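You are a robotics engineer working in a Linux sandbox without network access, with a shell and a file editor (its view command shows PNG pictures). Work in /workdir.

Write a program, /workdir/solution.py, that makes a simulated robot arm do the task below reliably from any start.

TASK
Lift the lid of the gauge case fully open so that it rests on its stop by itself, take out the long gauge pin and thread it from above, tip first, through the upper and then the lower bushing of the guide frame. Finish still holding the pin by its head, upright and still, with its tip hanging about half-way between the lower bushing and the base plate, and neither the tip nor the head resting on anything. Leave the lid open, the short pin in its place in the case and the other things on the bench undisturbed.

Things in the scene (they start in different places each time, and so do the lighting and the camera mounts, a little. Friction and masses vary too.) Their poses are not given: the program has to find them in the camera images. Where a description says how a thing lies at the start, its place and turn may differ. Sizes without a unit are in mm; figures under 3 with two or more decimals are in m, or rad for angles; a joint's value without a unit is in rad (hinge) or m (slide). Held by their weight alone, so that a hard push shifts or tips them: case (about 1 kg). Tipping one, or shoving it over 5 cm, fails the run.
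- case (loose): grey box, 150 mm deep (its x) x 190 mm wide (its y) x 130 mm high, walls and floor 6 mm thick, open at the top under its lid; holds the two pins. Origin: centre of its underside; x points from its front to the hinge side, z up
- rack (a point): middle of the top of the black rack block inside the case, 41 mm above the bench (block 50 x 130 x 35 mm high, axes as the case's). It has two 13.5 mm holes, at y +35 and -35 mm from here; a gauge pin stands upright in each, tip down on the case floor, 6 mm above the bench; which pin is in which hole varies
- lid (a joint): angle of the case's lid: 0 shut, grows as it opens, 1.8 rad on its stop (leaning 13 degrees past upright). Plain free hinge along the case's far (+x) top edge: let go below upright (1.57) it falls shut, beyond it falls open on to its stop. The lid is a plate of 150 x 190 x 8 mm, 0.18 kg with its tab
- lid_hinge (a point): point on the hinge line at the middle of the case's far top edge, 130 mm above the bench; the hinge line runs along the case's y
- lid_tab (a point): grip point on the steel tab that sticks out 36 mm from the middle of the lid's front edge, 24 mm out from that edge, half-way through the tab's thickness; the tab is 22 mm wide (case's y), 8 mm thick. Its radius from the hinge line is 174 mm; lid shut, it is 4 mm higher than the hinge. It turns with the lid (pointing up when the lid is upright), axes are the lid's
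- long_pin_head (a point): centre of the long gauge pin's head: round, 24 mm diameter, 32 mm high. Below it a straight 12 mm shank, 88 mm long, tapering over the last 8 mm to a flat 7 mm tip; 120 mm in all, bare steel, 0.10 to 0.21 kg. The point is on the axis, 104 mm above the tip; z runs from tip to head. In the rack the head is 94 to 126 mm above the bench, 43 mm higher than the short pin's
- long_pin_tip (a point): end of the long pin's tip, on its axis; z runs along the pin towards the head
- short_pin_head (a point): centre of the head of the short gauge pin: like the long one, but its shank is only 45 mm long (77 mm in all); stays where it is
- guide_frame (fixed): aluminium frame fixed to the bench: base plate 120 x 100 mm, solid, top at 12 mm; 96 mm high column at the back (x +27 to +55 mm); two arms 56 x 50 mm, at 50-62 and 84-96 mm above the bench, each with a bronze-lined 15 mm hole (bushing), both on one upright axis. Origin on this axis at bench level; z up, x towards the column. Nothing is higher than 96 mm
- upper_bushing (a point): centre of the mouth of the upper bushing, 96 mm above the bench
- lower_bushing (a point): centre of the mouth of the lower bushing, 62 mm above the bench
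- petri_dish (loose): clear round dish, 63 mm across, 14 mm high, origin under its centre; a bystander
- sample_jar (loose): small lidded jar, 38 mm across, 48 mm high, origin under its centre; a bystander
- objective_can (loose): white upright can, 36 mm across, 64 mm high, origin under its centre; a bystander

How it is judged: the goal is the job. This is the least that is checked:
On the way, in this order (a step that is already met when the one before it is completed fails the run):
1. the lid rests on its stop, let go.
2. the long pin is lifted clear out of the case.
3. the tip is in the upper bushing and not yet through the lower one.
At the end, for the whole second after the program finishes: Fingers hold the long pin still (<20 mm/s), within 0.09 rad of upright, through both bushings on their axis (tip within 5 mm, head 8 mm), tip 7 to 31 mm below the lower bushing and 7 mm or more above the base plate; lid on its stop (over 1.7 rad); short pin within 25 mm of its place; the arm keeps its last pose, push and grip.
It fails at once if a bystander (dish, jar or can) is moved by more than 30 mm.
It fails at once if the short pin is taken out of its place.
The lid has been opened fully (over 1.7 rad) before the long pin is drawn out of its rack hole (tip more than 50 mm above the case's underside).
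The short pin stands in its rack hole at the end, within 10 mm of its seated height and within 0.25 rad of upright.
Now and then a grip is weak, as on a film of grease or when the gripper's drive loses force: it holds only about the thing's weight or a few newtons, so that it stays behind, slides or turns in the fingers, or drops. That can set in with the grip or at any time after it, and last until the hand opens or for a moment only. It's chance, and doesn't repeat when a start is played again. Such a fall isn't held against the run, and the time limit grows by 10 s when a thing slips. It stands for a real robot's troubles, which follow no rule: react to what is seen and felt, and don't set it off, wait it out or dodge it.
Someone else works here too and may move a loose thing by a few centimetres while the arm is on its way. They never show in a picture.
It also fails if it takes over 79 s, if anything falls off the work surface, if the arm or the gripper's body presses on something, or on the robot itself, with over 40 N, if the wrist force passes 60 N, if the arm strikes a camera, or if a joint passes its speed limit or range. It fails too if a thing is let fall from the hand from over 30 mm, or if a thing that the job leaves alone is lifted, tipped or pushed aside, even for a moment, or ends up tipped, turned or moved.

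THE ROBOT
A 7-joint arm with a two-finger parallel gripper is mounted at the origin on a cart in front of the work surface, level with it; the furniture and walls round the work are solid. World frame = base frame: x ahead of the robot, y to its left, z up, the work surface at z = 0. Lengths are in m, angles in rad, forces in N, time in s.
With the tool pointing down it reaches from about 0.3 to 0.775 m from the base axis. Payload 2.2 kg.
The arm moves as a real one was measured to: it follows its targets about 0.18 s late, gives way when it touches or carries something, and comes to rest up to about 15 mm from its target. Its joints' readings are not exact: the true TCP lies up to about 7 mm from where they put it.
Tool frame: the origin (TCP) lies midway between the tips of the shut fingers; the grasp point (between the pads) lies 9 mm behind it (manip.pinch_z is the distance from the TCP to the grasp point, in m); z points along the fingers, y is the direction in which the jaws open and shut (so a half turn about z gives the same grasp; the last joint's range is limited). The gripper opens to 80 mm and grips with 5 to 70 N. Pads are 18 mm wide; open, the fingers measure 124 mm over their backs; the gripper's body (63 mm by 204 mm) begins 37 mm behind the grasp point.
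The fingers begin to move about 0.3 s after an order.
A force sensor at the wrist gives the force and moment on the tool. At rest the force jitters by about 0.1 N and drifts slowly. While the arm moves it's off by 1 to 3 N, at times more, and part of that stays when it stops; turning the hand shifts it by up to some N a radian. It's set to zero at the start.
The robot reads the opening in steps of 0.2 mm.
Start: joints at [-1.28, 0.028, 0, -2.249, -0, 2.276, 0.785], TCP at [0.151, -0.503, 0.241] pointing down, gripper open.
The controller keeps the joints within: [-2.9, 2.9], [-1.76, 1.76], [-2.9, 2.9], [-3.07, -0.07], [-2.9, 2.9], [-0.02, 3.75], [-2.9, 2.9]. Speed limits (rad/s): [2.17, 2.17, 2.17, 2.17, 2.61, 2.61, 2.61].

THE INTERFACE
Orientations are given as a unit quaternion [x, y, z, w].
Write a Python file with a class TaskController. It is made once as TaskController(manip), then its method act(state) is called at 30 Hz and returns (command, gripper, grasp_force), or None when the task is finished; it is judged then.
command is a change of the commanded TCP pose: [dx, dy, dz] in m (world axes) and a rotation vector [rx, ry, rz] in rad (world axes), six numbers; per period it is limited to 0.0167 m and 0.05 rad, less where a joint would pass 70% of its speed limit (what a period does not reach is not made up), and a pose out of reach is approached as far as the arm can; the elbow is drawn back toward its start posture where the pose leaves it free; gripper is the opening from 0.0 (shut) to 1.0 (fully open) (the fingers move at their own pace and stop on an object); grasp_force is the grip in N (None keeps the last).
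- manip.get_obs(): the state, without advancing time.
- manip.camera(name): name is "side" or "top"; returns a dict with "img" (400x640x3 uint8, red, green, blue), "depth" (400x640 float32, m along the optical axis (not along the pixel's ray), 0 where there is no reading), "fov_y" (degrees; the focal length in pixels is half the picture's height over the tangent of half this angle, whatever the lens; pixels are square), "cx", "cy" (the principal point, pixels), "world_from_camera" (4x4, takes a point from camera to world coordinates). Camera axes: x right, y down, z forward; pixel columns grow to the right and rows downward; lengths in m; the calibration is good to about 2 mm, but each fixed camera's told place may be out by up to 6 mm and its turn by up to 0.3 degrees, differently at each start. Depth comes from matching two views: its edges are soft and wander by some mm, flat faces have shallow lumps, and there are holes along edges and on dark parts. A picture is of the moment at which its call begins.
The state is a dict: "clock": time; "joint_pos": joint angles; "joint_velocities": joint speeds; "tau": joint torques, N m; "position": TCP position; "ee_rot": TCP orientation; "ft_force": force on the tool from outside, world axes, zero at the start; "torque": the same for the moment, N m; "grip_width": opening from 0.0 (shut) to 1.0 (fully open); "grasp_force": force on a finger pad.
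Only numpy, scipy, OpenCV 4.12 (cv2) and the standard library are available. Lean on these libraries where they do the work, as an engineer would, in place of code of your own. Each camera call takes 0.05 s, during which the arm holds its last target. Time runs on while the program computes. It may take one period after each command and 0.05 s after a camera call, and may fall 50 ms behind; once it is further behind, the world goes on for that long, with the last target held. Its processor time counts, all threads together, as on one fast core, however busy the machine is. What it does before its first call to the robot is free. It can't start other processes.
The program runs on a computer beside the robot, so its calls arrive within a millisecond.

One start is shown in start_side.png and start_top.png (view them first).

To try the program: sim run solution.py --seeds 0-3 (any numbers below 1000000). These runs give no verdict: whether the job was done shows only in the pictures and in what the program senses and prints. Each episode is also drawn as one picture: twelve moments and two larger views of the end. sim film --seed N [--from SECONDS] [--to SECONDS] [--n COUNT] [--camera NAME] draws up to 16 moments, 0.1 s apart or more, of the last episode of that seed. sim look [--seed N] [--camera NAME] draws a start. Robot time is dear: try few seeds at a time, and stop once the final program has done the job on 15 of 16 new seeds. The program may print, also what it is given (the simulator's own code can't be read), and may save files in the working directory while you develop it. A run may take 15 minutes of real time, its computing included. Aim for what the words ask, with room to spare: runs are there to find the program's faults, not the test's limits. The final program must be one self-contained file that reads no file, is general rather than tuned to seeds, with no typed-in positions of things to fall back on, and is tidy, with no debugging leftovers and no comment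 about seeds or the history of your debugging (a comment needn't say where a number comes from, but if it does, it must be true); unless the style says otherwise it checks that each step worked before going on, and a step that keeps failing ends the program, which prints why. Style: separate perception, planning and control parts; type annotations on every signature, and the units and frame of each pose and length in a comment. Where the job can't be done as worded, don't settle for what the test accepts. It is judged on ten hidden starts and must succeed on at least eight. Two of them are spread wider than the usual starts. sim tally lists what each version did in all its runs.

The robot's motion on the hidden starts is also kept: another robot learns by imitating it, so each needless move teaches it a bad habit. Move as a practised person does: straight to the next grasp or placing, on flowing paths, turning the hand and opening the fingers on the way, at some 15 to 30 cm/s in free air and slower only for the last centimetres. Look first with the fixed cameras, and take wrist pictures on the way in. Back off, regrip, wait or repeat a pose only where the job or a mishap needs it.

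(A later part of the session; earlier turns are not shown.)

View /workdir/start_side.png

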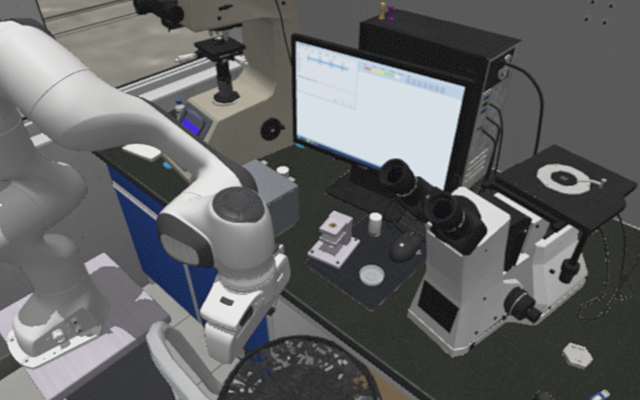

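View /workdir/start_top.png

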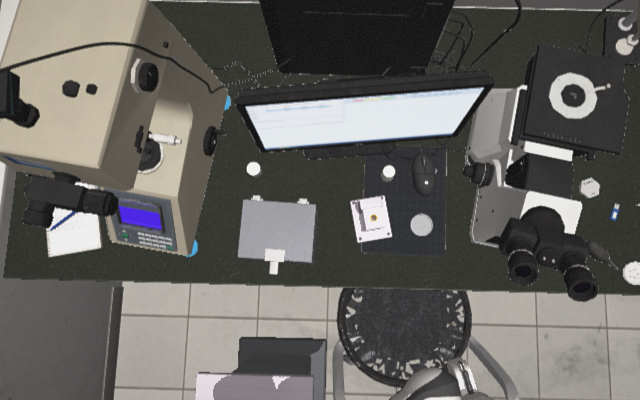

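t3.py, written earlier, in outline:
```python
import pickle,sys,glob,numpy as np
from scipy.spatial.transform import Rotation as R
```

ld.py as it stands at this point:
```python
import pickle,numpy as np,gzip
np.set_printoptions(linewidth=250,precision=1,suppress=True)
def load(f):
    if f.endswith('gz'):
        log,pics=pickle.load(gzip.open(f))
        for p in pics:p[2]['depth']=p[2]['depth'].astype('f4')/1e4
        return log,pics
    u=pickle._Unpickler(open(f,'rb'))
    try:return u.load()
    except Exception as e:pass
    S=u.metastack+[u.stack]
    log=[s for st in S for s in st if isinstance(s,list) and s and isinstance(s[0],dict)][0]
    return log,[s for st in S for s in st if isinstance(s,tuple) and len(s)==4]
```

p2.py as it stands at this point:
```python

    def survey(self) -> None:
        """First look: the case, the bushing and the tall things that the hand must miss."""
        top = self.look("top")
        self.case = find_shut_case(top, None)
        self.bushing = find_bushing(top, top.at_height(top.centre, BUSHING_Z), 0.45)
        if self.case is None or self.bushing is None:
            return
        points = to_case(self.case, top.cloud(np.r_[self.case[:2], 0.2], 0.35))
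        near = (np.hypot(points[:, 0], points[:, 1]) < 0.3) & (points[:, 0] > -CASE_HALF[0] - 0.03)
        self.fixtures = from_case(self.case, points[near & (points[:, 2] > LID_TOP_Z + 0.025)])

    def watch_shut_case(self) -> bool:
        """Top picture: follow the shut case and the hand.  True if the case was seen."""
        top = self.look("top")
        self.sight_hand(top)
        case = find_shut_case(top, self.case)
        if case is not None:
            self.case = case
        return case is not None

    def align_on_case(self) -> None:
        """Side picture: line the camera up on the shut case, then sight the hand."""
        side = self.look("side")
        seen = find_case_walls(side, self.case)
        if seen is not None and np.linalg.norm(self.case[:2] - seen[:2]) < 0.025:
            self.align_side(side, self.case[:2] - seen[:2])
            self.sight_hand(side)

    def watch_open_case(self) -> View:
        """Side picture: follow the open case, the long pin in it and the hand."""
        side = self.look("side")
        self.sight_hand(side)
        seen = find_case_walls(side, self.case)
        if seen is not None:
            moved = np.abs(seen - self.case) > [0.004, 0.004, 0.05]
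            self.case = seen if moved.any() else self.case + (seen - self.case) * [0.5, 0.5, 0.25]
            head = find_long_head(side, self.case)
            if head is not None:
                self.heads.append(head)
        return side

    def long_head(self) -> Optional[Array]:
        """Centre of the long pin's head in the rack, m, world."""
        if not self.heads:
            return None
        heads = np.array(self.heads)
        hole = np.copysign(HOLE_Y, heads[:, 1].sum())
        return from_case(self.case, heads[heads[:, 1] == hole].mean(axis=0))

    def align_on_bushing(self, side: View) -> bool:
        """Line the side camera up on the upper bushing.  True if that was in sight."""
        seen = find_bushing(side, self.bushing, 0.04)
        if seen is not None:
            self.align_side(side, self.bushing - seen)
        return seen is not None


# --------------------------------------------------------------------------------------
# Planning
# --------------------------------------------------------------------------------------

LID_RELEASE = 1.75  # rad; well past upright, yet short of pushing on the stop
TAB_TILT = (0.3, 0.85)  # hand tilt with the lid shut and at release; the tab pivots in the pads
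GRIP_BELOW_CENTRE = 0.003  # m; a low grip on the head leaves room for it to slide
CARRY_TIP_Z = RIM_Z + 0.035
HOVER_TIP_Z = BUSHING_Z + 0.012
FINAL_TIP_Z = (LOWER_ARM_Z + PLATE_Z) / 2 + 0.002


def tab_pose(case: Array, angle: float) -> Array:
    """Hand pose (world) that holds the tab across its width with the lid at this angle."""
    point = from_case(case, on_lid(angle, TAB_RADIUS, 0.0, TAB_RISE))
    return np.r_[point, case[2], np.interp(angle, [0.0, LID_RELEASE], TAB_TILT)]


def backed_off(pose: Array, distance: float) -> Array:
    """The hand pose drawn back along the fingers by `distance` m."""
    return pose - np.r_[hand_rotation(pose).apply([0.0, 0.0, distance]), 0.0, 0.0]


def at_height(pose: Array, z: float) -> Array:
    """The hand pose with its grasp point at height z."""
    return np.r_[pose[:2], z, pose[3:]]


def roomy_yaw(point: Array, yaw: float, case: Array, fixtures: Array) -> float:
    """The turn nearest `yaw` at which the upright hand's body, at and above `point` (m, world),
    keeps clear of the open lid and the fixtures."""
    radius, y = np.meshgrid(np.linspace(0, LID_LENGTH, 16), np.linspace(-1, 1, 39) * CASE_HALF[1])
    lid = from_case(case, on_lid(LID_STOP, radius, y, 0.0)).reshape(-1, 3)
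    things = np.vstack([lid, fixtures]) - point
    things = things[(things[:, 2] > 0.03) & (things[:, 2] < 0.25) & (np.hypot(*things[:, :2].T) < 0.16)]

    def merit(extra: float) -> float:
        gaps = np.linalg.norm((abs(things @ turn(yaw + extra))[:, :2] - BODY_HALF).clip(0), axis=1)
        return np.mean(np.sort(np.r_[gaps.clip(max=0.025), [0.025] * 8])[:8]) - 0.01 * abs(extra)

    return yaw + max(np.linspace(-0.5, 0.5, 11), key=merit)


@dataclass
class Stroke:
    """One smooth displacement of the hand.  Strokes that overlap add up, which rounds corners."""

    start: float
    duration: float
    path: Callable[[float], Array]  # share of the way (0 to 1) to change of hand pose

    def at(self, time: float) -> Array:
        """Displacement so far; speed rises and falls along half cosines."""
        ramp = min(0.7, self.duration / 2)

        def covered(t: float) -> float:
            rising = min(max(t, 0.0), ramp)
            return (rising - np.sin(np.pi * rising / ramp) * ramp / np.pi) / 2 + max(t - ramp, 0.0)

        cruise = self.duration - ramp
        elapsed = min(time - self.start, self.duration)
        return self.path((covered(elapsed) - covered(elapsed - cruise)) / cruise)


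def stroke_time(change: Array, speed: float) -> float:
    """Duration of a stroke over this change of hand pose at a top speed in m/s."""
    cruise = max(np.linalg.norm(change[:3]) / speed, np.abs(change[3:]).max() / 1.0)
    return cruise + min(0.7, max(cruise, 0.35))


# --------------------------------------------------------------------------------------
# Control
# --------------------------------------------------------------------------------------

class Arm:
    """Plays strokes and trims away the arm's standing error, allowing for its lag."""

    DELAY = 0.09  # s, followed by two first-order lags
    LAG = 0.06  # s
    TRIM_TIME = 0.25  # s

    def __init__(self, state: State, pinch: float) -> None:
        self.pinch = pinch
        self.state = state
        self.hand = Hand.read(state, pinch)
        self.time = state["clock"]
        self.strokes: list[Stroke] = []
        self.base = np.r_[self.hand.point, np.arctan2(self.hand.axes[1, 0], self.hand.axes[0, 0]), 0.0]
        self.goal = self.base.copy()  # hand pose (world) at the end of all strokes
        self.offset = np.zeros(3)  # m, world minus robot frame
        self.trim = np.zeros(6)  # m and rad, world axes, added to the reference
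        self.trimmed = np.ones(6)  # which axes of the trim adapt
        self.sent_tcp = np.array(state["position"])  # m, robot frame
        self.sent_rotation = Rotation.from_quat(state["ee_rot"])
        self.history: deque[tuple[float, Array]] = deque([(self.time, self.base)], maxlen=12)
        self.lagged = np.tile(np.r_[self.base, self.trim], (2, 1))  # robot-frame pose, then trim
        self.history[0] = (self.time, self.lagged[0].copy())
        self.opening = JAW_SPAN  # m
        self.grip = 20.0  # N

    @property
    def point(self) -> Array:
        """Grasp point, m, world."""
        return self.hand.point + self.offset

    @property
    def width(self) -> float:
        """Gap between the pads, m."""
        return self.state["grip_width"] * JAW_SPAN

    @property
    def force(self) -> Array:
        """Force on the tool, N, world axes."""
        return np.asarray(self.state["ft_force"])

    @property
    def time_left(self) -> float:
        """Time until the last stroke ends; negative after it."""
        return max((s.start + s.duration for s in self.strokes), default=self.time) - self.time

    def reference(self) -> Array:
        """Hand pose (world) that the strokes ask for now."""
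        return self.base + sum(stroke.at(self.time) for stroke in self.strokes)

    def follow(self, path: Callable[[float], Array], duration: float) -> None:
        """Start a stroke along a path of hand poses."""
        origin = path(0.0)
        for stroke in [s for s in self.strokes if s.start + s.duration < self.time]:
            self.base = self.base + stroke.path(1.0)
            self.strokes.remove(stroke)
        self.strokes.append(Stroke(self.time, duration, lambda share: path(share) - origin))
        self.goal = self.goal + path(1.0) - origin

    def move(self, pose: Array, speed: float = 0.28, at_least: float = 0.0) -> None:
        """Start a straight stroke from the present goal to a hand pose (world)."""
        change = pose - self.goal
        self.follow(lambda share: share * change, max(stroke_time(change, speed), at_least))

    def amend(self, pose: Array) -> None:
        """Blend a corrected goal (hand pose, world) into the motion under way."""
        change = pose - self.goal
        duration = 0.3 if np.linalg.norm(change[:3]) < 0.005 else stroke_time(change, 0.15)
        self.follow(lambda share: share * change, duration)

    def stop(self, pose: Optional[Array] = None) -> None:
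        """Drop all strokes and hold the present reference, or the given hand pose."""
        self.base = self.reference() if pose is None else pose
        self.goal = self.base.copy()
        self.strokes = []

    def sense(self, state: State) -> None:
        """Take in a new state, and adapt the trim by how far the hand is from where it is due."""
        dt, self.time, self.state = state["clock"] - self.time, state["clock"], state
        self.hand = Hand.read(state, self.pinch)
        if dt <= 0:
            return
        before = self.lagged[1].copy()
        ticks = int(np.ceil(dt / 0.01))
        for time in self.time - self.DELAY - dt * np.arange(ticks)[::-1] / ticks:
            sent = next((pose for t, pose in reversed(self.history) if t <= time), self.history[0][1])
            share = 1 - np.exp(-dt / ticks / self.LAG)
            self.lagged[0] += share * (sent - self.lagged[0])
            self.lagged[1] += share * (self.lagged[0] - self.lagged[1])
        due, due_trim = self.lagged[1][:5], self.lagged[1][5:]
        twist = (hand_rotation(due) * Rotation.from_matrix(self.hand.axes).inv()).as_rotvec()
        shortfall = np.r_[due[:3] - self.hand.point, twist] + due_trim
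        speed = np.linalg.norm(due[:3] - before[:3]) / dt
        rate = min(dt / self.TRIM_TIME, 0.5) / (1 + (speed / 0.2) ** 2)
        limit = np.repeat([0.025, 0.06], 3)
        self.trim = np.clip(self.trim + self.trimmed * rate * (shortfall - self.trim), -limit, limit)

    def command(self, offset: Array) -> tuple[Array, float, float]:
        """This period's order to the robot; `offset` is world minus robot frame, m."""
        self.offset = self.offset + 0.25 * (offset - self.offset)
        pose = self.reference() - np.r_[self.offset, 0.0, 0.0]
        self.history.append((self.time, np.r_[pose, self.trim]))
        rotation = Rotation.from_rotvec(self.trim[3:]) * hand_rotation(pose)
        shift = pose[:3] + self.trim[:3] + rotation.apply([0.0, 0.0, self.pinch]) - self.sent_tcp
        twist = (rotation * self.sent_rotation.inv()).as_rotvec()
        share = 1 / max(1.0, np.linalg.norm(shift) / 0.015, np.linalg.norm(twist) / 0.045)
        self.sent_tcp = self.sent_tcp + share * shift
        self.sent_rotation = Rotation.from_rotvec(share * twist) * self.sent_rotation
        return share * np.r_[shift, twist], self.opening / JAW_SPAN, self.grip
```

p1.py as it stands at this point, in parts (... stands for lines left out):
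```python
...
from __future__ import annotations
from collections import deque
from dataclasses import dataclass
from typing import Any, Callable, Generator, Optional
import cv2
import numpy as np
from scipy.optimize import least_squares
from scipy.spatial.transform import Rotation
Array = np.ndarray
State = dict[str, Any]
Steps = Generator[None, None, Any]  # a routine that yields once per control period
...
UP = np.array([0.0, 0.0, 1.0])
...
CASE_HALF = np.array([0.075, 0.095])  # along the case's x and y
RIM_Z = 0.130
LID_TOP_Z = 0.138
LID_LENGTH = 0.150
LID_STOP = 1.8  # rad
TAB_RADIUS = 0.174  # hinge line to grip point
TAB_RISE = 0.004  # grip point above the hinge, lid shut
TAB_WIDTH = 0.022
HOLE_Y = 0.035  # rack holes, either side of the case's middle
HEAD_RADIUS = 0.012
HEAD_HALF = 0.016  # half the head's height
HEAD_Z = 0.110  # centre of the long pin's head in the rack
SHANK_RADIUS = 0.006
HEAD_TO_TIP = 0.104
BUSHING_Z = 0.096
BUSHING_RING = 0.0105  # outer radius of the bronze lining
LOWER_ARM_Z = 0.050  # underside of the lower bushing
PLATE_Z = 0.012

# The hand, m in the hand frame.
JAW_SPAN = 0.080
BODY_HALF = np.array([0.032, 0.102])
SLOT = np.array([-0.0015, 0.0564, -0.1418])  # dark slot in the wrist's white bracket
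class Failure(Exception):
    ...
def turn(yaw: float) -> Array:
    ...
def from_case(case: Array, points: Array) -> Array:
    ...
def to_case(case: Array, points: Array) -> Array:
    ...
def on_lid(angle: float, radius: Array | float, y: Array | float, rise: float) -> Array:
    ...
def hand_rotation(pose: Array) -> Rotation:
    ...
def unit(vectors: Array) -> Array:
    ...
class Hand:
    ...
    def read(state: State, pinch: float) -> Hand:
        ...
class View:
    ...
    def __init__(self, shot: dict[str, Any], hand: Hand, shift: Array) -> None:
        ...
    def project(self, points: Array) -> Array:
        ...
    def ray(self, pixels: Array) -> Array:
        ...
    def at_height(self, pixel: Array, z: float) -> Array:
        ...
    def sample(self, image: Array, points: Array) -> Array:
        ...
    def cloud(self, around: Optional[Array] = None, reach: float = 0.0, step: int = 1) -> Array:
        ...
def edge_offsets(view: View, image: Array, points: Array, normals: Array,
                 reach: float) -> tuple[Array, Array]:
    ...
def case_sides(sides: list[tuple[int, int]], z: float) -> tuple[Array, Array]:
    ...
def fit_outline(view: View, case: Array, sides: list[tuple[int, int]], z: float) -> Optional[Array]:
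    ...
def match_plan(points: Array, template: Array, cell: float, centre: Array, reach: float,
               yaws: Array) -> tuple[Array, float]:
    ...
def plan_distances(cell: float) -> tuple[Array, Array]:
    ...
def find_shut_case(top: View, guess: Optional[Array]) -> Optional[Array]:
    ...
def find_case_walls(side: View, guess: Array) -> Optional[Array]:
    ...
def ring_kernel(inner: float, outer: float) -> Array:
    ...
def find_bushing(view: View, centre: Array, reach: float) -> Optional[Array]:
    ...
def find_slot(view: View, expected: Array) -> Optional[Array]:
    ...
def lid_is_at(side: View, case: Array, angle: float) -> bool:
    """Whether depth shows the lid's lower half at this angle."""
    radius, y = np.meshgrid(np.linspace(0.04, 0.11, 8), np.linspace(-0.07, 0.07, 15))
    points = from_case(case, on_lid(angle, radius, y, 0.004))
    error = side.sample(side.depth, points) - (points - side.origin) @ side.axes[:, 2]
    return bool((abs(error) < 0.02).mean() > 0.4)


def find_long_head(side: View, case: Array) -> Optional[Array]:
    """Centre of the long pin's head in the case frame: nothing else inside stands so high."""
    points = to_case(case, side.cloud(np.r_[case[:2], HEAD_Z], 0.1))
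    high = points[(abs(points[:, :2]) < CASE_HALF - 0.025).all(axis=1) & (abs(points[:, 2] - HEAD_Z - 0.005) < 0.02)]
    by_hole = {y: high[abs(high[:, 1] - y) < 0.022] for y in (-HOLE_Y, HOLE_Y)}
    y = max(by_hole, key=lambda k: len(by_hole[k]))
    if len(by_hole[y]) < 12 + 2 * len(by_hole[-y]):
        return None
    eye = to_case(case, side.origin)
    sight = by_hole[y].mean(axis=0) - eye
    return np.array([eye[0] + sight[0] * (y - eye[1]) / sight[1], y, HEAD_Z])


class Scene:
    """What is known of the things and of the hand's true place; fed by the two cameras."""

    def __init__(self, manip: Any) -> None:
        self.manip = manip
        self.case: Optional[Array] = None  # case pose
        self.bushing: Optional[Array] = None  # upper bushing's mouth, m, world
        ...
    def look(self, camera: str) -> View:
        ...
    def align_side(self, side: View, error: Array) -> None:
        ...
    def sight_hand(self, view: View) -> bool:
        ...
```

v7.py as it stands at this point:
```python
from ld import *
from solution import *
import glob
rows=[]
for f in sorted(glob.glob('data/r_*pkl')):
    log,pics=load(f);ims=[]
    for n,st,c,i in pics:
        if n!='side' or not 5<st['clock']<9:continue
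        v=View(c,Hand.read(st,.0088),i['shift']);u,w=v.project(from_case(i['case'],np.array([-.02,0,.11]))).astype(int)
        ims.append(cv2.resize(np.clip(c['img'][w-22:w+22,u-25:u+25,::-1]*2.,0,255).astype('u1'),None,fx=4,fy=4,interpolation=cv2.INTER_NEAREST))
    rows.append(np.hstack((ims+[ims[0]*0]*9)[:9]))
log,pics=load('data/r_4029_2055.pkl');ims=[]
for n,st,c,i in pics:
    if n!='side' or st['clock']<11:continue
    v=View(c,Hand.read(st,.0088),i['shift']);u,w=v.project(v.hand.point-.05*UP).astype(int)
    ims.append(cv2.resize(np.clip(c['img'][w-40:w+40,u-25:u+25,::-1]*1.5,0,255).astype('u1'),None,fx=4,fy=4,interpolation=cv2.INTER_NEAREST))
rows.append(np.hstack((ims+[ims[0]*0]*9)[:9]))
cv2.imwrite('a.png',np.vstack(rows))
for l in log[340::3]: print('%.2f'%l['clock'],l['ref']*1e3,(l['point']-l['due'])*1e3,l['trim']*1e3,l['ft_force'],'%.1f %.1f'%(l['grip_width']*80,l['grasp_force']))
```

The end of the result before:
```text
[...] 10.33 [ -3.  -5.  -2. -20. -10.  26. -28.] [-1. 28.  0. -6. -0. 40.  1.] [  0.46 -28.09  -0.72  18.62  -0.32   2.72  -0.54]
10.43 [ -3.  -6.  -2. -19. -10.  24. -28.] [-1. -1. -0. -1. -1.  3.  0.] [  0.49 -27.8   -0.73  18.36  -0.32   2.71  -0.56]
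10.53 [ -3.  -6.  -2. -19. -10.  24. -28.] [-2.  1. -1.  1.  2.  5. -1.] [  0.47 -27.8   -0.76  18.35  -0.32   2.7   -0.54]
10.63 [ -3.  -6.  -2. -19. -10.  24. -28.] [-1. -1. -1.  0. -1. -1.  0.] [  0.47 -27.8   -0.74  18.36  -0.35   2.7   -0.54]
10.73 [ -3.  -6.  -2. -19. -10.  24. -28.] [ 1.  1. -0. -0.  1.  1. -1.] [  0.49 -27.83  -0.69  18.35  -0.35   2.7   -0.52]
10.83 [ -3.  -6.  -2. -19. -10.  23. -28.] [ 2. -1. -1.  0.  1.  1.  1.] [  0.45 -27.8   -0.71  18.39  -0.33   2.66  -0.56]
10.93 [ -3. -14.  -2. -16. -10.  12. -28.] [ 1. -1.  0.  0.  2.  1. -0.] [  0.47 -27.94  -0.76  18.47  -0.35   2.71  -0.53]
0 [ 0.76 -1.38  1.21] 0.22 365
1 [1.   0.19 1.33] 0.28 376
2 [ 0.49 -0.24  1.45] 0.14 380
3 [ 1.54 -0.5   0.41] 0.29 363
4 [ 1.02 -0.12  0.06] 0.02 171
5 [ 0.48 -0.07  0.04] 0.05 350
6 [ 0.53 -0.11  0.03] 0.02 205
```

```bash
cd /workdir; cat > t5.py <<'E'
from t3 import *
np.set_printoptions(precision=2)
log,_=pickle.load(open(sorted(glob.glob('data/e2*'))[0],'rb'));t=np.array([l['clock'] for l in log]);q=np.array([l['joint_pos'] for l in log]);qd=np.array([l['joint_velocities'] for l in log]);tau=np.array([l['tau'] for l in log])
FK=[fk(k) for k in q]
for d in (1,2,3,4):
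  out=[]
  for j in (1,3,5,6,4,0):
    A=[];b=[]
    for i in range(110,len(log)):
        l=log[i];k=log[i-d];p,r,J=FK[i]
        e=np.r_[k['cp']-l['position'],(R.from_quat(k['cr'])*R.from_quat(l['ee_rot']).inv()).as_rotvec()]
        eq=np.linalg.pinv(J)@e
        Jf=J.copy();Jf[:3]+=np.cross(J[3:].T,-.1122*r[:,2]).T;ef=Jf@eq;v=Jf@qd[i];k=q[i];s=np.sin;c=np.cos
        A.append([eq[j],Jf[:3,j]@ef[:3],Jf[3:,j]@ef[3:],-qd[i,j],-Jf[:3,j]@v[:3],-Jf[3:,j]@v[3:],1,J[2,j],(np.cross(J[3:,j],r[:,2]))[2],np.cross(J[3:,j],r[:,0])[2]]+([s(k[1]),c(k[1]),s(k[1]-k[3]),c(k[1]-k[3])] if j in(1,3) else []));b.append(tau[i,j])
    A=np.array(A);x=np.linalg.lstsq(A,b,rcond=None)[0];print(d,j,x[:6],(A@x-b).std().round(3))
E
python3 t5.py
```

```text
1 1 [ 26.88 248.46   9.59   6.38  29.05   1.92] 0.182
1 3 [ 19.59 272.22  -3.27   5.23  34.45   0.05] 0.201
1 5 [ 14.38 178.23  19.92   1.14  -3.12   5.22] 0.089
1 6 [12.82 -0.   12.64  2.45 -0.    2.41] 0.075
1 4 [22.29 35.91  9.34  1.13 43.47  2.84] 0.059
1 0 [ 92.68 244.87   7.68  -7.72  76.54   0.96] 0.414
2 1 [ 29.74 325.11  12.49   6.51  34.11   1.83] 0.103
2 3 [ 21.81 342.4    5.5    5.7   36.42   1.09] 0.122
2 5 [ 20.51 307.79  18.09   2.08  21.25   3.57] 0.046
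2 6 [ 9.81  0.   16.75  1.69  0.    2.62] 0.04
2 4 [ 24.22 -18.07   9.51   0.89  34.07   2.49] 0.06
2 0 [ 91.67 439.11  14.54  -6.32  86.88   2.14] 0.35
3 1 [ 32.31 413.85  12.16   6.42  36.48   1.1 ] 0.093
3 3 [ 22.29 430.48  18.76   5.71  36.14   1.98] 0.106
3 5 [ 27.2  445.61  13.57   2.74  40.88   1.56] 0.034
3 6 [ 7.06  0.   19.96  1.05  0.    2.47] 0.027
3 4 [ 26.46 -85.72   9.27   0.68  26.21   2.04] 0.062
3 0 [ 76.07 755.17  25.97  -4.35  93.99   3.43] 0.273
4 1 [ 35.39 487.68   4.82   6.21  32.08  -0.16] 0.204
4 3 [ 20.43 511.68  29.07   5.08  30.64   1.72] 0.201
4 5 [ 32.54 534.23   7.28   2.67  43.99  -0.07] 0.074
4 6 [ 6.09 -0.   20.64  0.64 -0.    1.89] 0.046
4 4 [  28.83 -131.86    8.7     0.41   24.51    1.53] 0.066
4 0 [  48.8  1116.81   38.34   -1.72   83.21    3.89] 0.243
```

```bash
cd /workdir; cat > asim.py <<'E'
from t3 import *
Kq=np.diag([40,30,50,25,35,25,10.]);Dq=np.diag([4,6,5,5,3,2,1.]);Kx=np.diag([400]*3+[15]*3);Dx=np.diag([37]*3+[2]*3)
FR=np.array([.75,1.,.9,1.5,1.02,.48,.53])
MS=[(4.97,(.0039,.002,-.0476),.009),(.647,(-.003,-.0287,.0035),.02),(3.23,(.0275,.039,-.0665),.03),(3.59,(-.053,.104,.027),.025),(1.226,(-.012,.041,-.038),.025),(1.667,(.06,-.014,-.0105),.004),(1.5,(.005,0,.11),.01)]
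def mass(q):
    T=np.eye(4);Z=[];O=[];M=np.eye(7)*.1
    for i,((a,d,al),t) in enumerate(zip(DH,q)):
        ca,sa=np.cos(al*np.pi/2),np.sin(al*np.pi/2);c,s=np.cos(t),np.sin(t)
        T=T@np.array([[c,-s,0,a],[s*ca,c*ca,-sa,-d*sa],[s*sa,c*sa,ca,d*ca],[0,0,0,1]]);Z.append(T[:3,2]);O.append(T[:3,3])
        m,cm,I=MS[i];p=T[:3,3]+T[:3,:3]@cm;Jv=np.cross(Z,p-np.array(O));z=np.array(Z);M[:i+1,:i+1]+=m*Jv@Jv.T+I*z@z.T
    return M
class Sim:
    def __init__(s,q,delay=.06,null=.03,gerr=0.):
        s.q=q.copy();s.q0=q.copy();s.qc=q.copy();s.v=np.zeros(7);s.t=0;s.p,s.r,_=fk(q);s.h=[(-1,q.copy())];s.delay=delay;s.null=null;s.F=np.array([0,0,gerr,0,0,0.])
    def state(s):
        p,r,J=fk(s.q);return dict(clock=s.t,position=p,ee_rot=R.from_matrix(r).as_quat(),joint_pos=s.q.copy(),joint_velocities=s.v.copy(),grip_width=1,ft_force=np.zeros(3))
    def step(s,c):
        s.p=s.p+c[:3];s.r=R.from_rotvec(c[3:]).as_matrix()@s.r;old=s.qc
        for i in range(2):
            p,r,J=fk(s.qc);Ji=np.linalg.pinv(J);s.qc=s.qc+Ji@np.r_[s.p-p,R.from_matrix(s.r@r.T).as_rotvec()]+(i==0)*s.null*(np.eye(7)-Ji@J)@(s.q0-s.qc)
        s.peak=abs(s.qc-old).max();s.h.append((s.t,s.qc));s.run(1/30)
    def run(s,T):
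        p,r,J=fk(s.q);g=J.T@s.F;J[:3]+=np.cross(J[3:].T,-.1122*r[:,2]).T;K=Kq+J.T@Kx@J;D=Dq+J.T@Dx@J;M=mass(s.q);n=round(T*300);dt=T/n
        A=M+dt*D;ts=[h[0] for h in s.h[-8:]];Q=np.array([h[1] for h in s.h[-8:]])
        for i in range(n):
            qc=Q[max(np.searchsorted(ts,s.t-s.delay)-1,0)];b=M@s.v+dt*(K@(qc-s.q)+g);v=s.v.copy()
            for it in range(4):
                for j in range(7):
                    x=b[j]-A[j]@v+A[j,j]*v[j];v[j]=np.sign(x)*max(abs(x)-dt*FR[j],0)/A[j,j]
            s.v=v;s.q=s.q+dt*v;s.t+=dt
if __name__=='__main__':
  log,_=pickle.load(open(sorted(glob.glob('data/e2*'))[0],'rb'))
  for delay,null in((.05,.02),(.07,.02),(.09,.02),(.07,.01),(.07,.04)):
    s=Sim(log[0]['joint_pos'],delay,null);E=[];s.run(log[1]['clock']-1/30+.0034)
    for l in log:
        st=s.state();E.append(np.r_[st['position']-l['position'],(R.from_quat(st['ee_rot'])*R.from_quat(l['ee_rot']).inv()).as_rotvec(),st['joint_pos'][2]-l['joint_pos'][2]])
        s.step(np.r_[l['cp']-s.p,(R.from_quat(l['cr'])*R.from_matrix(s.r).inv()).as_rotvec()])
    print(delay,null,np.mean(E,0)*1e3,np.std(E,0)*1e3)
E
OMP_NUM_THREADS=1 python3 asim.py
```

```text
0.05 0.02 [ -1.2  -0.2   0.6   2.7  -5.9  13.9 393.9] [  1.5   3.3   1.4  18.7   7.6  19.  156.5]
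0.07 0.02 [ -1.4  -0.5   0.6   2.8  -5.9  12.9 393.6] [  1.1   2.    0.7  18.7   6.9  19.  157.5]
0.09 0.02 [ -1.7  -0.7   0.7   2.8  -5.9  11.8 393.2] [  1.4   1.8   1.2  18.7   7.1  20.  158.6]
0.07 0.01 [ -1.4  -0.4   0.6   2.9  -5.9  12.7 390.4] [  1.1   2.    0.7  18.6   6.9  19.3 151.4]
0.07 0.04 [ -1.5  -0.6   0.6   2.3  -5.8  13.  395. ] [  1.1   2.1   0.7  19.4   7.   18.6 162.1]
```

```bash
cd /workdir; sed -i 's/@(s.q0-s.qc)/@((s.q0-s.qc)*[0,0,1,0,0,0,0])/; s/for delay,null in(.*/for delay,null in((.075,.02),(.075,.035),(.075,.05)):/' asim.py; OMP_NUM_THREADS=1 python3 asim.py
python3 - <<'E'
s=open('p2.py').read()
i=s.index('class Arm:')
s=s[:i]+'''class Drive:
    """Model of the arm's spring-like joint control: how far a target must lead to give a torque."""

    # Per joint: link length and offset (m) and twist (rad), in modified Denavit-Hartenberg form.
    LINKS = ((0.0, 0.333, 0.0), (0.0, 0.0, -np.pi / 2), (0.0, 0.316, np.pi / 2), (0.0825, 0.0, np.pi / 2),
             (-0.0825, 0.384, -np.pi / 2), (0.0, 0.0, np.pi / 2), (0.088, 0.0, np.pi / 2))
    FLANGE = 0.107  # m beyond the last joint
    JOINT_SPRING = np.diag([40.0, 30.0, 50.0, 25.0, 35.0, 25.0, 10.0])  # N m/rad
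    JOINT_DAMPER = np.diag([4.0, 6.0, 5.0, 5.0, 3.0, 2.0, 1.0])  # N m s/rad
    FLANGE_SPRING = np.diag([400.0] * 3 + [15.0] * 3)  # N/m, N m/rad
    FLANGE_DAMPER = np.diag([37.0] * 3 + [2.0] * 3)  # N s/m, N m s/rad
    FRICTION = np.array([0.75, 1.0, 0.7, 1.5, 1.0, 0.48, 0.53])  # N m

    def __init__(self, joints: Array, point: Array) -> None:
        """The model at these joint angles, for motions of the grasp point `point` (m, robot frame)."""
        axes, origin, pivots, spindles = np.eye(3), np.zeros(3), [], []
        for (length, offset, twist), angle in zip(self.LINKS, joints):
            origin = origin + length * axes[:, 0]
            c, s = np.cos(twist), np.sin(twist)
            axes = axes @ np.array([[1.0, 0.0, 0.0], [0.0, c, -s], [0.0, s, c]]) @ turn(angle)
            origin = origin + offset * axes[:, 2]
            pivots.append(origin)
            spindles.append(axes[:, 2])
        pivots, spindles = np.array(pivots), np.array(spindles)

        def jacobian(at: Array, links: int) -> Array:
            return np.vstack([np.cross(spindles, at - pivots).T, spindles.T]) * (np.arange(7) < links)

        flange = jacobian(origin + self.FLANGE * axes[:, 2], 7)
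        lumps = (6.0, jacobian(pivots[3], 3)), (3.0, jacobian(pivots[5], 5)), (1.5, flange)  # kg
        self.jacobian = jacobian(point, 7)
        self.inverse = np.linalg.pinv(self.jacobian)
        self.spring = self.JOINT_SPRING + flange.T @ self.FLANGE_SPRING @ flange
        self.damper = self.JOINT_DAMPER + flange.T @ self.FLANGE_DAMPER @ flange
        self.inertia = 0.1 * np.eye(7) + sum(mass * j[:3].T @ j[:3] for mass, j in lumps)

    def lead(self, velocity: Array, acceleration: Array, error: Array) -> Array:
        """Target lead that overcomes damping, inertia and friction.

        The arguments and the result are twists of the hand: m and rad on world axes.
        """
        rates = self.inverse @ velocity
        heading = np.tanh((rates + KE * self.inverse @ error) / EPS)
        torque = self.damper @ rates + self.inertia @ self.inverse @ acceleration + KF * self.FRICTION * heading
        return self.jacobian @ np.linalg.solve(self.spring, torque)

KE,EPS,KF,KP,KI,DL=3.,.02,.9,.3,2.5,.09

def twist_between(start: Array, end: Array) -> Array:
    """Shift (m) and rotation vector (rad), world axes, from one hand pose to another."""
    return np.r_[end[:3] - start[:3], (hand_rotation(end) * hand_rotation(start).inv()).as_rotvec()]


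class Arm:
    """Plays strokes: a model supplies the lead, and feedback trims what is left."""

    def __init__(self, state: State, pinch: float) -> None:
        self.pinch = pinch
        self.state = state
        self.hand = Hand.read(state, pinch)
        self.time = state["clock"]
        self.strokes: list[Stroke] = []
        self.base = np.r_[self.hand.point, np.arctan2(self.hand.axes[1, 0], self.hand.axes[0, 0]), 0.0]
        self.goal = self.base.copy()  # hand pose (world) at the end of all strokes
        self.offset = np.zeros(3)  # m, world minus robot frame
        self.error = np.zeros(6)  # m and rad, world axes: where the hand is due less where it is
        self.trim = np.zeros(6)  # integral of the error
        self.feedback = np.ones(6)  # per axis: 1 corrects errors, 0 gives way to them
        self.sent_tcp = np.array(state["position"])  # m, robot frame
        self.sent_rotation = Rotation.from_quat(state["ee_rot"])
        self.opening = JAW_SPAN  # m
        self.grip = 20.0  # N

'''+s[s.index('    @property\n    def point'):s.index('    def sense')].replace('''    def reference(self) -> Array:
        """Hand pose (world) that the strokes ask for now."""
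        return self.base + sum(stroke.at(self.time) for stroke in self.strokes)''','''    def reference(self, ahead: float = 0.0) -> Array:
        """Hand pose (world) that the strokes ask for, `ahead` s from now."""
        return self.base + sum(stroke.at(self.time + ahead) for stroke in self.strokes)''').replace("s.duration < self.time]","s.duration < self.time - 0.5]")+'''    def sense(self, state: State) -> None:
        """Take in a new state and integrate the tracking error."""
        dt, self.time, self.state = state["clock"] - self.time, state["clock"], state
        self.hand = Hand.read(state, self.pinch)
        due = self.reference(-DL)
        twist = (hand_rotation(due) * Rotation.from_matrix(self.hand.axes).inv()).as_rotvec()
        self.error = np.r_[due[:3] - self.point, twist]
        speed = np.linalg.norm(self.reference()[:3] - due[:3]) / DL
        rate = KI * min(dt, 0.1) / (1 + (speed / 0.15) ** 2)
        limit = np.repeat([0.015, 0.05], 3)
        self.trim = np.clip(self.trim + rate * self.feedback * self.error, -limit, limit)

    def command(self, offset: Array) -> tuple[Array, float, float]:
        """This period's order to the robot; `offset` is world minus robot frame, m."""
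        self.offset = self.offset + 0.25 * (offset - self.offset)
        pose, span = self.reference(), 0.06
        behind, ahead = twist_between(self.reference(-span), pose), twist_between(pose, self.reference(span))
        drive = Drive(self.state["joint_pos"], self.hand.point)
        error = self.feedback * self.error
        lead = drive.lead((ahead + behind) / (2 * span), (ahead - behind) / span ** 2, error)
        lead += self.trim + KP * error
        rotation = Rotation.from_rotvec(lead[3:]) * hand_rotation(pose)
        tcp = pose[:3] - self.offset + lead[:3] + rotation.apply([0.0, 0.0, self.pinch])
        step = np.r_[tcp - self.sent_tcp, (rotation * self.sent_rotation.inv()).as_rotvec()]
        # The robot drops whatever exceeds its limits per period, so stay inside them.
        step /= max(1.0, np.linalg.norm(step[:3]) / 0.016, np.linalg.norm(step[3:]) / 0.048,
                    np.abs(drive.inverse @ step).max() / 0.042)
        self.sent_tcp = self.sent_tcp + step[:3]
        self.sent_rotation = Rotation.from_rotvec(step[3:]) * self.sent_rotation
        return step, self.opening / JAW_SPAN, self.grip
'''
open('p2.py','w').write(s)
E
cat p1.py p2.py > s0.py; cat > tune.py <<'E'
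import sys,s0
from asim import *
from s0 import *
from multiprocessing import Pool
np.set_printoptions(precision=1)
def run(P,show=False):
    s0.KE,s0.EPS,s0.KF,s0.KP,s0.KI,s0.DL=P
    s=Sim(np.array([-1.28,.028,0,-2.249,0,2.276,.785]),.075,.035,-1.);a=Arm(s.state(),.0088);case=np.array([.55,0,.1]);out=[]
    s0.TAB_TILT=(.15,.5)
    def go(left,cams=()):
        E=[];t0=s.t;cams=list(cams)
        while a.time_left>left:
            if cams and a.time_left<cams[0]:cams.pop(0);s.run(.05)
            s.step(a.command(np.zeros(3))[0]);a.sense(s.state());e=a.error[:3]+np.cross(a.error[3:],[0,0,-.1*(s.t>9)]);E.append(e*1e3)
            if show:print('%.2f'%s.t,a.reference()*1e3,e*1e3,a.error[3:]*1e3,a.trim*1e3)
        E=np.array(E);return np.array([np.linalg.norm(E,axis=1).max(),np.linalg.norm(E[:,:2],axis=1).max(),np.linalg.norm(E[-1])])
    a.move(backed_off(tab_pose(case,0),.05));go(.4,(.9,.7,.5));a.move(tab_pose(case,0),.1);out.append(go(-.15,(.7,.4))[2]);out.append(go(-.6)[0])
    a.follow(lambda u:tab_pose(case,u*1.75),2.6);out.append(go(-.5,(1,.6,.3))[0])
    g=np.array([.53,.035,.107,.1,0]);a.move(at_height(g,.17),.2);go(.4,(.9,.6));a.move(g,.1);out.append(go(-.15,(.7,))[2]);out.append(go(-.6)[0])
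    s.F[2]-=1.5;a.move(at_height(g,.27),.22);out.append(go(.5)[1]);h=np.array([.57,-.28,.27,0,0]);a.move(h);go(.4,(1,.8,.6));a.move(at_height(h,.21),.1);out.append(go(.1,(.7,.4))[2]);a.move(at_height(h,.135),.06);out.append(go(-.1)[1]);out.append(go(-1.5)[0])
    return np.array(out)
if __name__=='__main__':
  Ps=[(0,.02,0,0,2.5,.09),(0,.02,.9,0,2.5,.09),(3,.02,.9,.3,2.5,.09),(3,.02,.9,0,2.5,.09),(3,.01,.9,0,2.5,.09),(1.5,.01,.9,.3,2.5,.09),(6,.02,.8,0,2.5,.09),(3,.02,.9,.3,2.5,.105),(3,.02,.9,.3,4,.09),(3,.02,.9,.3,1.5,.09),(3,.02,1,.3,2.5,.09),(3,.04,1,.3,2.5,.09)]
  for P,o in zip(Ps,Pool(4).map(run,Ps)):print(P,o,o.sum().round(1))
E
OMP_NUM_THREADS=1 python3 tune.py
```

```text
0.075 0.02 [-1.8 -0.8  0.7  2.3 -3.9  6.4 19.3] [ 1.   0.9  0.6  2.5  3.1  2.9 34.8]
0.075 0.035 [-1.7 -0.3  0.7  4.2 -4.6  6.9 -4.9] [ 1.   1.1  0.6  2.5  2.6  2.4 16.1]
0.075 0.05 [ -1.7  -0.3   0.6   5.1  -4.9   7.3 -17. ] [ 1.1  1.   0.6  3.8  2.8  2.9 41.4]
(0, 0.02, 0, 0, 2.5, 0.09) [1.6 1.6 8.2 1.9 1.8 5.  7.2 6.9 1.8] 36.1
(0, 0.02, 0.9, 0, 2.5, 0.09) [1.9 2.1 3.2 1.6 1.7 5.5 0.9 1.4 1.2] 19.5
(3, 0.02, 0.9, 0.3, 2.5, 0.09) [1.6 1.7 2.7 1.4 1.4 2.9 1.3 1.4 0.7] 14.9
(3, 0.02, 0.9, 0, 2.5, 0.09) [2.1 2.  2.8 1.3 1.3 3.5 1.4 1.3 0.9] 16.5
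(3, 0.01, 0.9, 0, 2.5, 0.09) [2.1 2.  3.  1.4 1.4 2.9 1.7 1.6 1.2] 17.4
(1.5, 0.01, 0.9, 0.3, 2.5, 0.09) [2.  2.  2.8 1.4 1.4 2.7 1.3 1.6 1.1] 16.3
(6, 0.02, 0.8, 0, 2.5, 0.09) [1.4 1.4 3.3 1.3 1.4 3.  1.7 1.3 0.9] 15.8
(3, 0.02, 0.9, 0.3, 2.5, 0.105) [1.1 1.2 3.  0.4 0.5 3.  0.6 1.4 1.1] 12.4
(3, 0.02, 0.9, 0.3, 4, 0.09) [1.8 1.8 3.1 1.7 1.6 2.8 2.1 2.  0.9] 17.9
(3, 0.02, 0.9, 0.3, 1.5, 0.09) [1.6 1.8 2.4 0.9 0.9 2.9 1.2 1.1 0.8] 13.7
(3, 0.02, 1, 0.3, 2.5, 0.09) [1.5 1.7 3.  1.4 1.4 2.7 1.5 1.4 0.9] 15.4
(3, 0.04, 1, 0.3, 2.5, 0.09) [1.8 1.8 2.5 1.1 1.1 3.5 1.5 1.4 1. ] 15.9
```

```bash
cd /workdir; python3 - <<'E'
s=open('p1.py').read()
i=s.index('def find_long_head');j=s.index('class Scene')
s=s[:i]+'''class Silhouette:
    """The outline of a pin as one camera sees it, drawn in the plane through the pin's axis.

    A place in that plane is (across, along) in m: sideways from the axis, and from the
    head's centre towards the tip.  An outline has a row per point: place, normal, weight.
    """

    def __init__(self, view: View, head: Array, axis: Array) -> None:
        """`head` is the expected centre of the head (m, world); `axis` points to the tip."""
        sight = unit(head + axis * HEAD_TO_TIP / 2 - view.origin)
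        self.view, self.head = view, head
        self.plane = np.array([unit(np.cross(sight, axis)), axis])
        self.squash = (sight @ axis) / np.linalg.norm(np.cross(sight, axis))  # of a circle round the axis

    @staticmethod
    def flanks(radius: float, start: float, end: float, weight: float = 1.0) -> Array:
        """Both sides of a cylinder that reaches from `start` to `end` along the axis."""
        return np.array([[side * radius, along, 1.0, 0.0, weight]
                         for along in np.arange(start, end, 0.002) for side in (-1, 1)])

    def rim(self, radius: float, along: float, sense: int, hidden: float = 0.0) -> Array:
        """The half of a circle that bulges to the tip (`sense` 1) or from it (-1), less a middle part."""
        angle = np.linspace(-1.4, 1.4, 15)
        angle = angle[abs(radius * np.sin(angle)) >= hidden]
        places = np.column_stack([radius * np.sin(angle), along + sense * self.squash * radius * np.cos(angle)])
        normals = unit(np.column_stack([self.squash * np.sin(angle), sense * np.cos(angle)]))
        return np.column_stack([places, normals, np.ones(len(angle))])

    def contrast(self, outline: Array, shifts: Array) -> Array:
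        """Mean edge strength along an outline, for each of the shifts (n, 1 or points, 2)."""
        places, step = outline[:, :2] + shifts, 0.0015 * outline[:, 2:4]
        outer, inner = (self.view.sample(self.view.rgb, self.head + (places + s) @ self.plane) for s in (step, -step))
        strength = np.sqrt(np.linalg.norm(outer - inner, axis=-1).clip(max=60.0))
        return strength @ outline[:, 4] / outline[:, 4].clip(0).sum()

    def slide(self, outline: Array, direction: Array, amounts: Array) -> tuple[float, float]:
        """The amount (m) along `direction` at which the outline fits best, and how clearly."""
        scores = self.contrast(outline, amounts[:, None, None] * direction)
        return amounts[scores.argmax()], scores.max() - np.median(scores)


def find_long_head(side: View, case: Array) -> Optional[Array]:
    """Centre of the long pin's head in the case frame: nothing else inside stands so high."""
    points = to_case(case, side.cloud(np.r_[case[:2], HEAD_Z], 0.1))
    inside = (abs(points[:, :2]) < CASE_HALF - 0.025).all(axis=1)
    high = points[inside & (abs(points[:, 2] - HEAD_Z - 0.005) < 0.02)]
    by_hole = {y: high[abs(high[:, 1] - y) < 0.022] for y in (-HOLE_Y, HOLE_Y)}
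    y = max(by_hole, key=lambda k: len(by_hole[k]))
    if len(by_hole[y]) < 12 + 2 * len(by_hole[-y]):
        return None
    eye = to_case(case, side.origin)

    def over_hole(point: Array) -> Array:
        return np.array([eye[0] + (point[0] - eye[0]) * (y - eye[1]) / (point[1] - eye[1]), y, HEAD_Z])

    pin = Silhouette(side, from_case(case, over_hole(by_hole[y].mean(axis=0))), -UP)
    outline = np.vstack([pin.flanks(HEAD_RADIUS, -HEAD_HALF, HEAD_HALF), pin.rim(HEAD_RADIUS, -HEAD_HALF, -1)])
    across, clarity = pin.slide(outline, np.array([1.0, 0.0]), np.arange(-0.009, 0.009, 0.00025))
    DBG.append((across,clarity))
    return over_hole(to_case(case, pin.head + across * pin.plane[0]))

DBG=[]
def find_shank(pin: Silhouette) -> Optional[Array]:
    """How far (m) across the shank lies from where it is expected, at the head and at the tip."""
    outline = pin.flanks(SHANK_RADIUS, 0.035, HEAD_TO_TIP - 0.008)
    share = outline[:, 1] / HEAD_TO_TIP
    best = np.zeros(2)
    for reach_head, reach_tip, step in ((0.009, 0.021, 0.0015), (0.002, 0.002, 0.00025)):
        grid = np.meshgrid(np.arange(-reach_head, reach_head + 1e-6, step), np.arange(-reach_tip, reach_tip + 1e-6, step))
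        ends = best + np.stack(grid, axis=-1).reshape(-1, 2)
        across = np.outer(ends[:, 0], 1 - share) + np.outer(ends[:, 1], share)
        scores = pin.contrast(outline, across[..., None] * [1.0, 0.0])
        best = ends[scores.argmax()]
        if step > 0.001:
            floor = np.median(scores)
    DBG.append((best*1e3,scores.max()-floor))
    return best if scores.max() - floor > 1.0 else None


def find_tip(pin: Silhouette) -> Optional[float]:
    """How far (m) along the axis the tip lies beyond where it is expected."""
    outline = np.vstack([pin.flanks(SHANK_RADIUS, HEAD_TO_TIP - 0.018, HEAD_TO_TIP - 0.006, 0.5),
                         pin.flanks(0.0047, HEAD_TO_TIP - 0.005, HEAD_TO_TIP - 0.002),
                         pin.rim(TIP_RADIUS, HEAD_TO_TIP, 1),
                         pin.flanks(SHANK_RADIUS, HEAD_TO_TIP + 0.005, HEAD_TO_TIP + 0.017, -0.8)])
    along, clarity = pin.slide(outline, np.array([0.0, 1.0]), np.arange(-0.012, 0.03, 0.00025))
    DBG.append((along*1e3,clarity))
    return along if clarity > 1.0 else None


def find_shoulder(pin: Silhouette) -> Optional[float]:
    """How far (m) along the axis the head's underside lies beyond where it is expected."""
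    outline = np.vstack([pin.flanks(HEAD_RADIUS, HEAD_HALF - 0.004, HEAD_HALF),
                         pin.rim(HEAD_RADIUS, HEAD_HALF, 1, SHANK_RADIUS + 0.001)])
    along, clarity = pin.slide(outline, np.array([0.0, 1.0]), np.arange(-0.008, 0.026, 0.00025))
    DBG.append((along*1e3,clarity))
    return along if clarity > 1.0 else None


'''+s[j:]
s=s.replace("HEAD_TO_TIP = 0.104","TIP_RADIUS = 0.0035\nHEAD_TO_TIP = 0.104")
open('p1.py','w').write(s)
E
cat p1.py p2.py > s0.py; cat > v8.py <<'E'
from ld import *
from s0 import *
import glob
for f in sorted(glob.glob('data/r_*pkl')):
    log,pics=load(f);print(f)
    for n,st,c,i in pics:
        if n!='side':continue
        v=View(c,Hand.read(st,.0088),i['shift']);DBG.clear()
        if 5<st['clock']<9:
            cs=find_case_walls(v,i['case'])
            if cs is None:continue
            h=find_long_head(v,cs);print(cs*1e3,h if h is None else h*1e3,np.array(DBG)*[1e3,1] if DBG else '')
        elif st['clock']>11 and '4029' in f:
            p=Silhouette(v,v.hand.point+i['offset']+v.hand.axes@[.003,0,-.003],v.hand.axes[:,2]);e=find_shank(p)
            if e is not None:
                p=Silhouette(v,p.head+e[0]*p.plane[0],unit(p.plane[1]+(e[1]-e[0])/.104*p.plane[0]));find_tip(p);find_shoulder(p)
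            print('%.2f'%st['clock'],[(np.round(a,1),round(float(b),1)) for a,b in DBG])
E
python3 v8.py
```

```text
data/r_4027_2162.pkl
[507.2  36.6  61.1] [-22.1  35.  110. ] [[0.3 1.3]]
[503.8  39.4  80.7] [-19.8  35.  110. ] [[-0.7  1.3]]
[502.7  38.1  90.2] [-27.4  35.  110. ] [[5.3 0.4]]
[502.9  37.6  96.9] [-20.6  35.  110. ] [[1.  0.3]]
[503.1  37.4  98.4] [-21.4  35.  110. ] [[2. 1.]]
[503.3  37.4  92.9] [-23.  35. 110.] [[4. 1.]]
[503.4  37.5  95.4] [-22.9  35.  110. ] [[2.8 1.1]]
[503.2  37.5  93.5] [-21.8  35.  110. ] [[-1.   1.1]]
[503.5  37.7  95.4] [-23.5  35.  110. ] [[0.5 0.9]]
data/r_4029_2055.pkl
[ 566.2  -33.  -210.7] [-23.5  35.  110. ] [[-0.5  0.9]]
[ 559.7  -31.3 -194.5] [-20.9  35.  110. ] [[-2.5  0.6]]
[ 558.6  -32.6 -212. ] [-25.8  35.  110. ] [[-0.5  0.9]]
[ 559.6  -32.8 -214.3] [-23.7  35.  110. ] [[-0.5  1.4]]
[ 577.1  -31.8 -190.2] [-22.2  35.  110. ] [[-0.5  1.5]]
[ 577.   -31.6 -190.1] [-22.7  35.  110. ] [[-4.   1.5]]
[ 576.8  -31.9 -192.9] [-26.  35. 110.] [[-1.5  1.1]]
[ 576.7  -31.9 -191.2] [-25.  35. 110.] [[-2.7  1.3]]
[ 576.9  -32.2 -191.1] [-24.2  35.  110. ] [[-2.   0.7]]
12.20 [(array([5.7, 1.3]), 1.2), (np.float64(-2.2), 1.3), (np.float64(10.5), 0.9)]
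12.50 [(array([ 8.2, -2.2]), 0.6)]
12.80 [(array([ 6. , -0.5]), 0.5)]
13.13 [(array([4.2, 0. ]), 0.9)]
13.47 [(array([ -8. , -22.3]), 0.7)]
13.77 [(array([5. , 0.8]), 2.9), (np.float64(-4.5), 3.5), (np.float64(7.8), 0.5)]
13.92 [(array([6. , 1.3]), 3.2), (np.float64(-3.7), 3.8), (np.float64(7.0), 0.4)]
14.07 [(array([4.2, 2.3]), 3.2), (np.float64(-4.5), 3.3), (np.float64(8.3), 1.2)]
14.25 [(array([5. , 2.3]), 3.0), (np.float64(-5.7), 3.3), (np.float64(7.0), 1.0)]
14.40 [(array([6.2, 2.5]), 2.9), (np.float64(-4.5), 2.8), (np.float64(-8.0), 0.6)]
data/r_4042_2242.pkl
[562.5 -24.7 109.3] [-21.1 -35.  110. ] [[1.8 1.1]]
[553.1 -22.8 129.1] [-22.9 -35.  110. ] [[2.5 0.8]]
[551.5 -22.8 141.2] [-20.2 -35.  110. ] [[2.8 0.5]]
[551.9 -22.3 144.9] [-14.9 -35.  110. ] [[2.3 0.5]]
[565.  -25.4 114.7] [-22.6 -35.  110. ] [[1.3 0.6]]
[565.  -25.4 113.4] [-21.5 -35.  110. ] [[1.5 0.5]]
[564.5 -25.4  97.8] [-18.7 -35.  110. ] [[0.8 0.7]]
[564.4 -26.4 105.5] [-17.8 -35.  110. ] [[-2.5  0.6]]
[603.2 -20.1 119.4] [ -5. -35. 110.] [[-2.7  0.3]]
```

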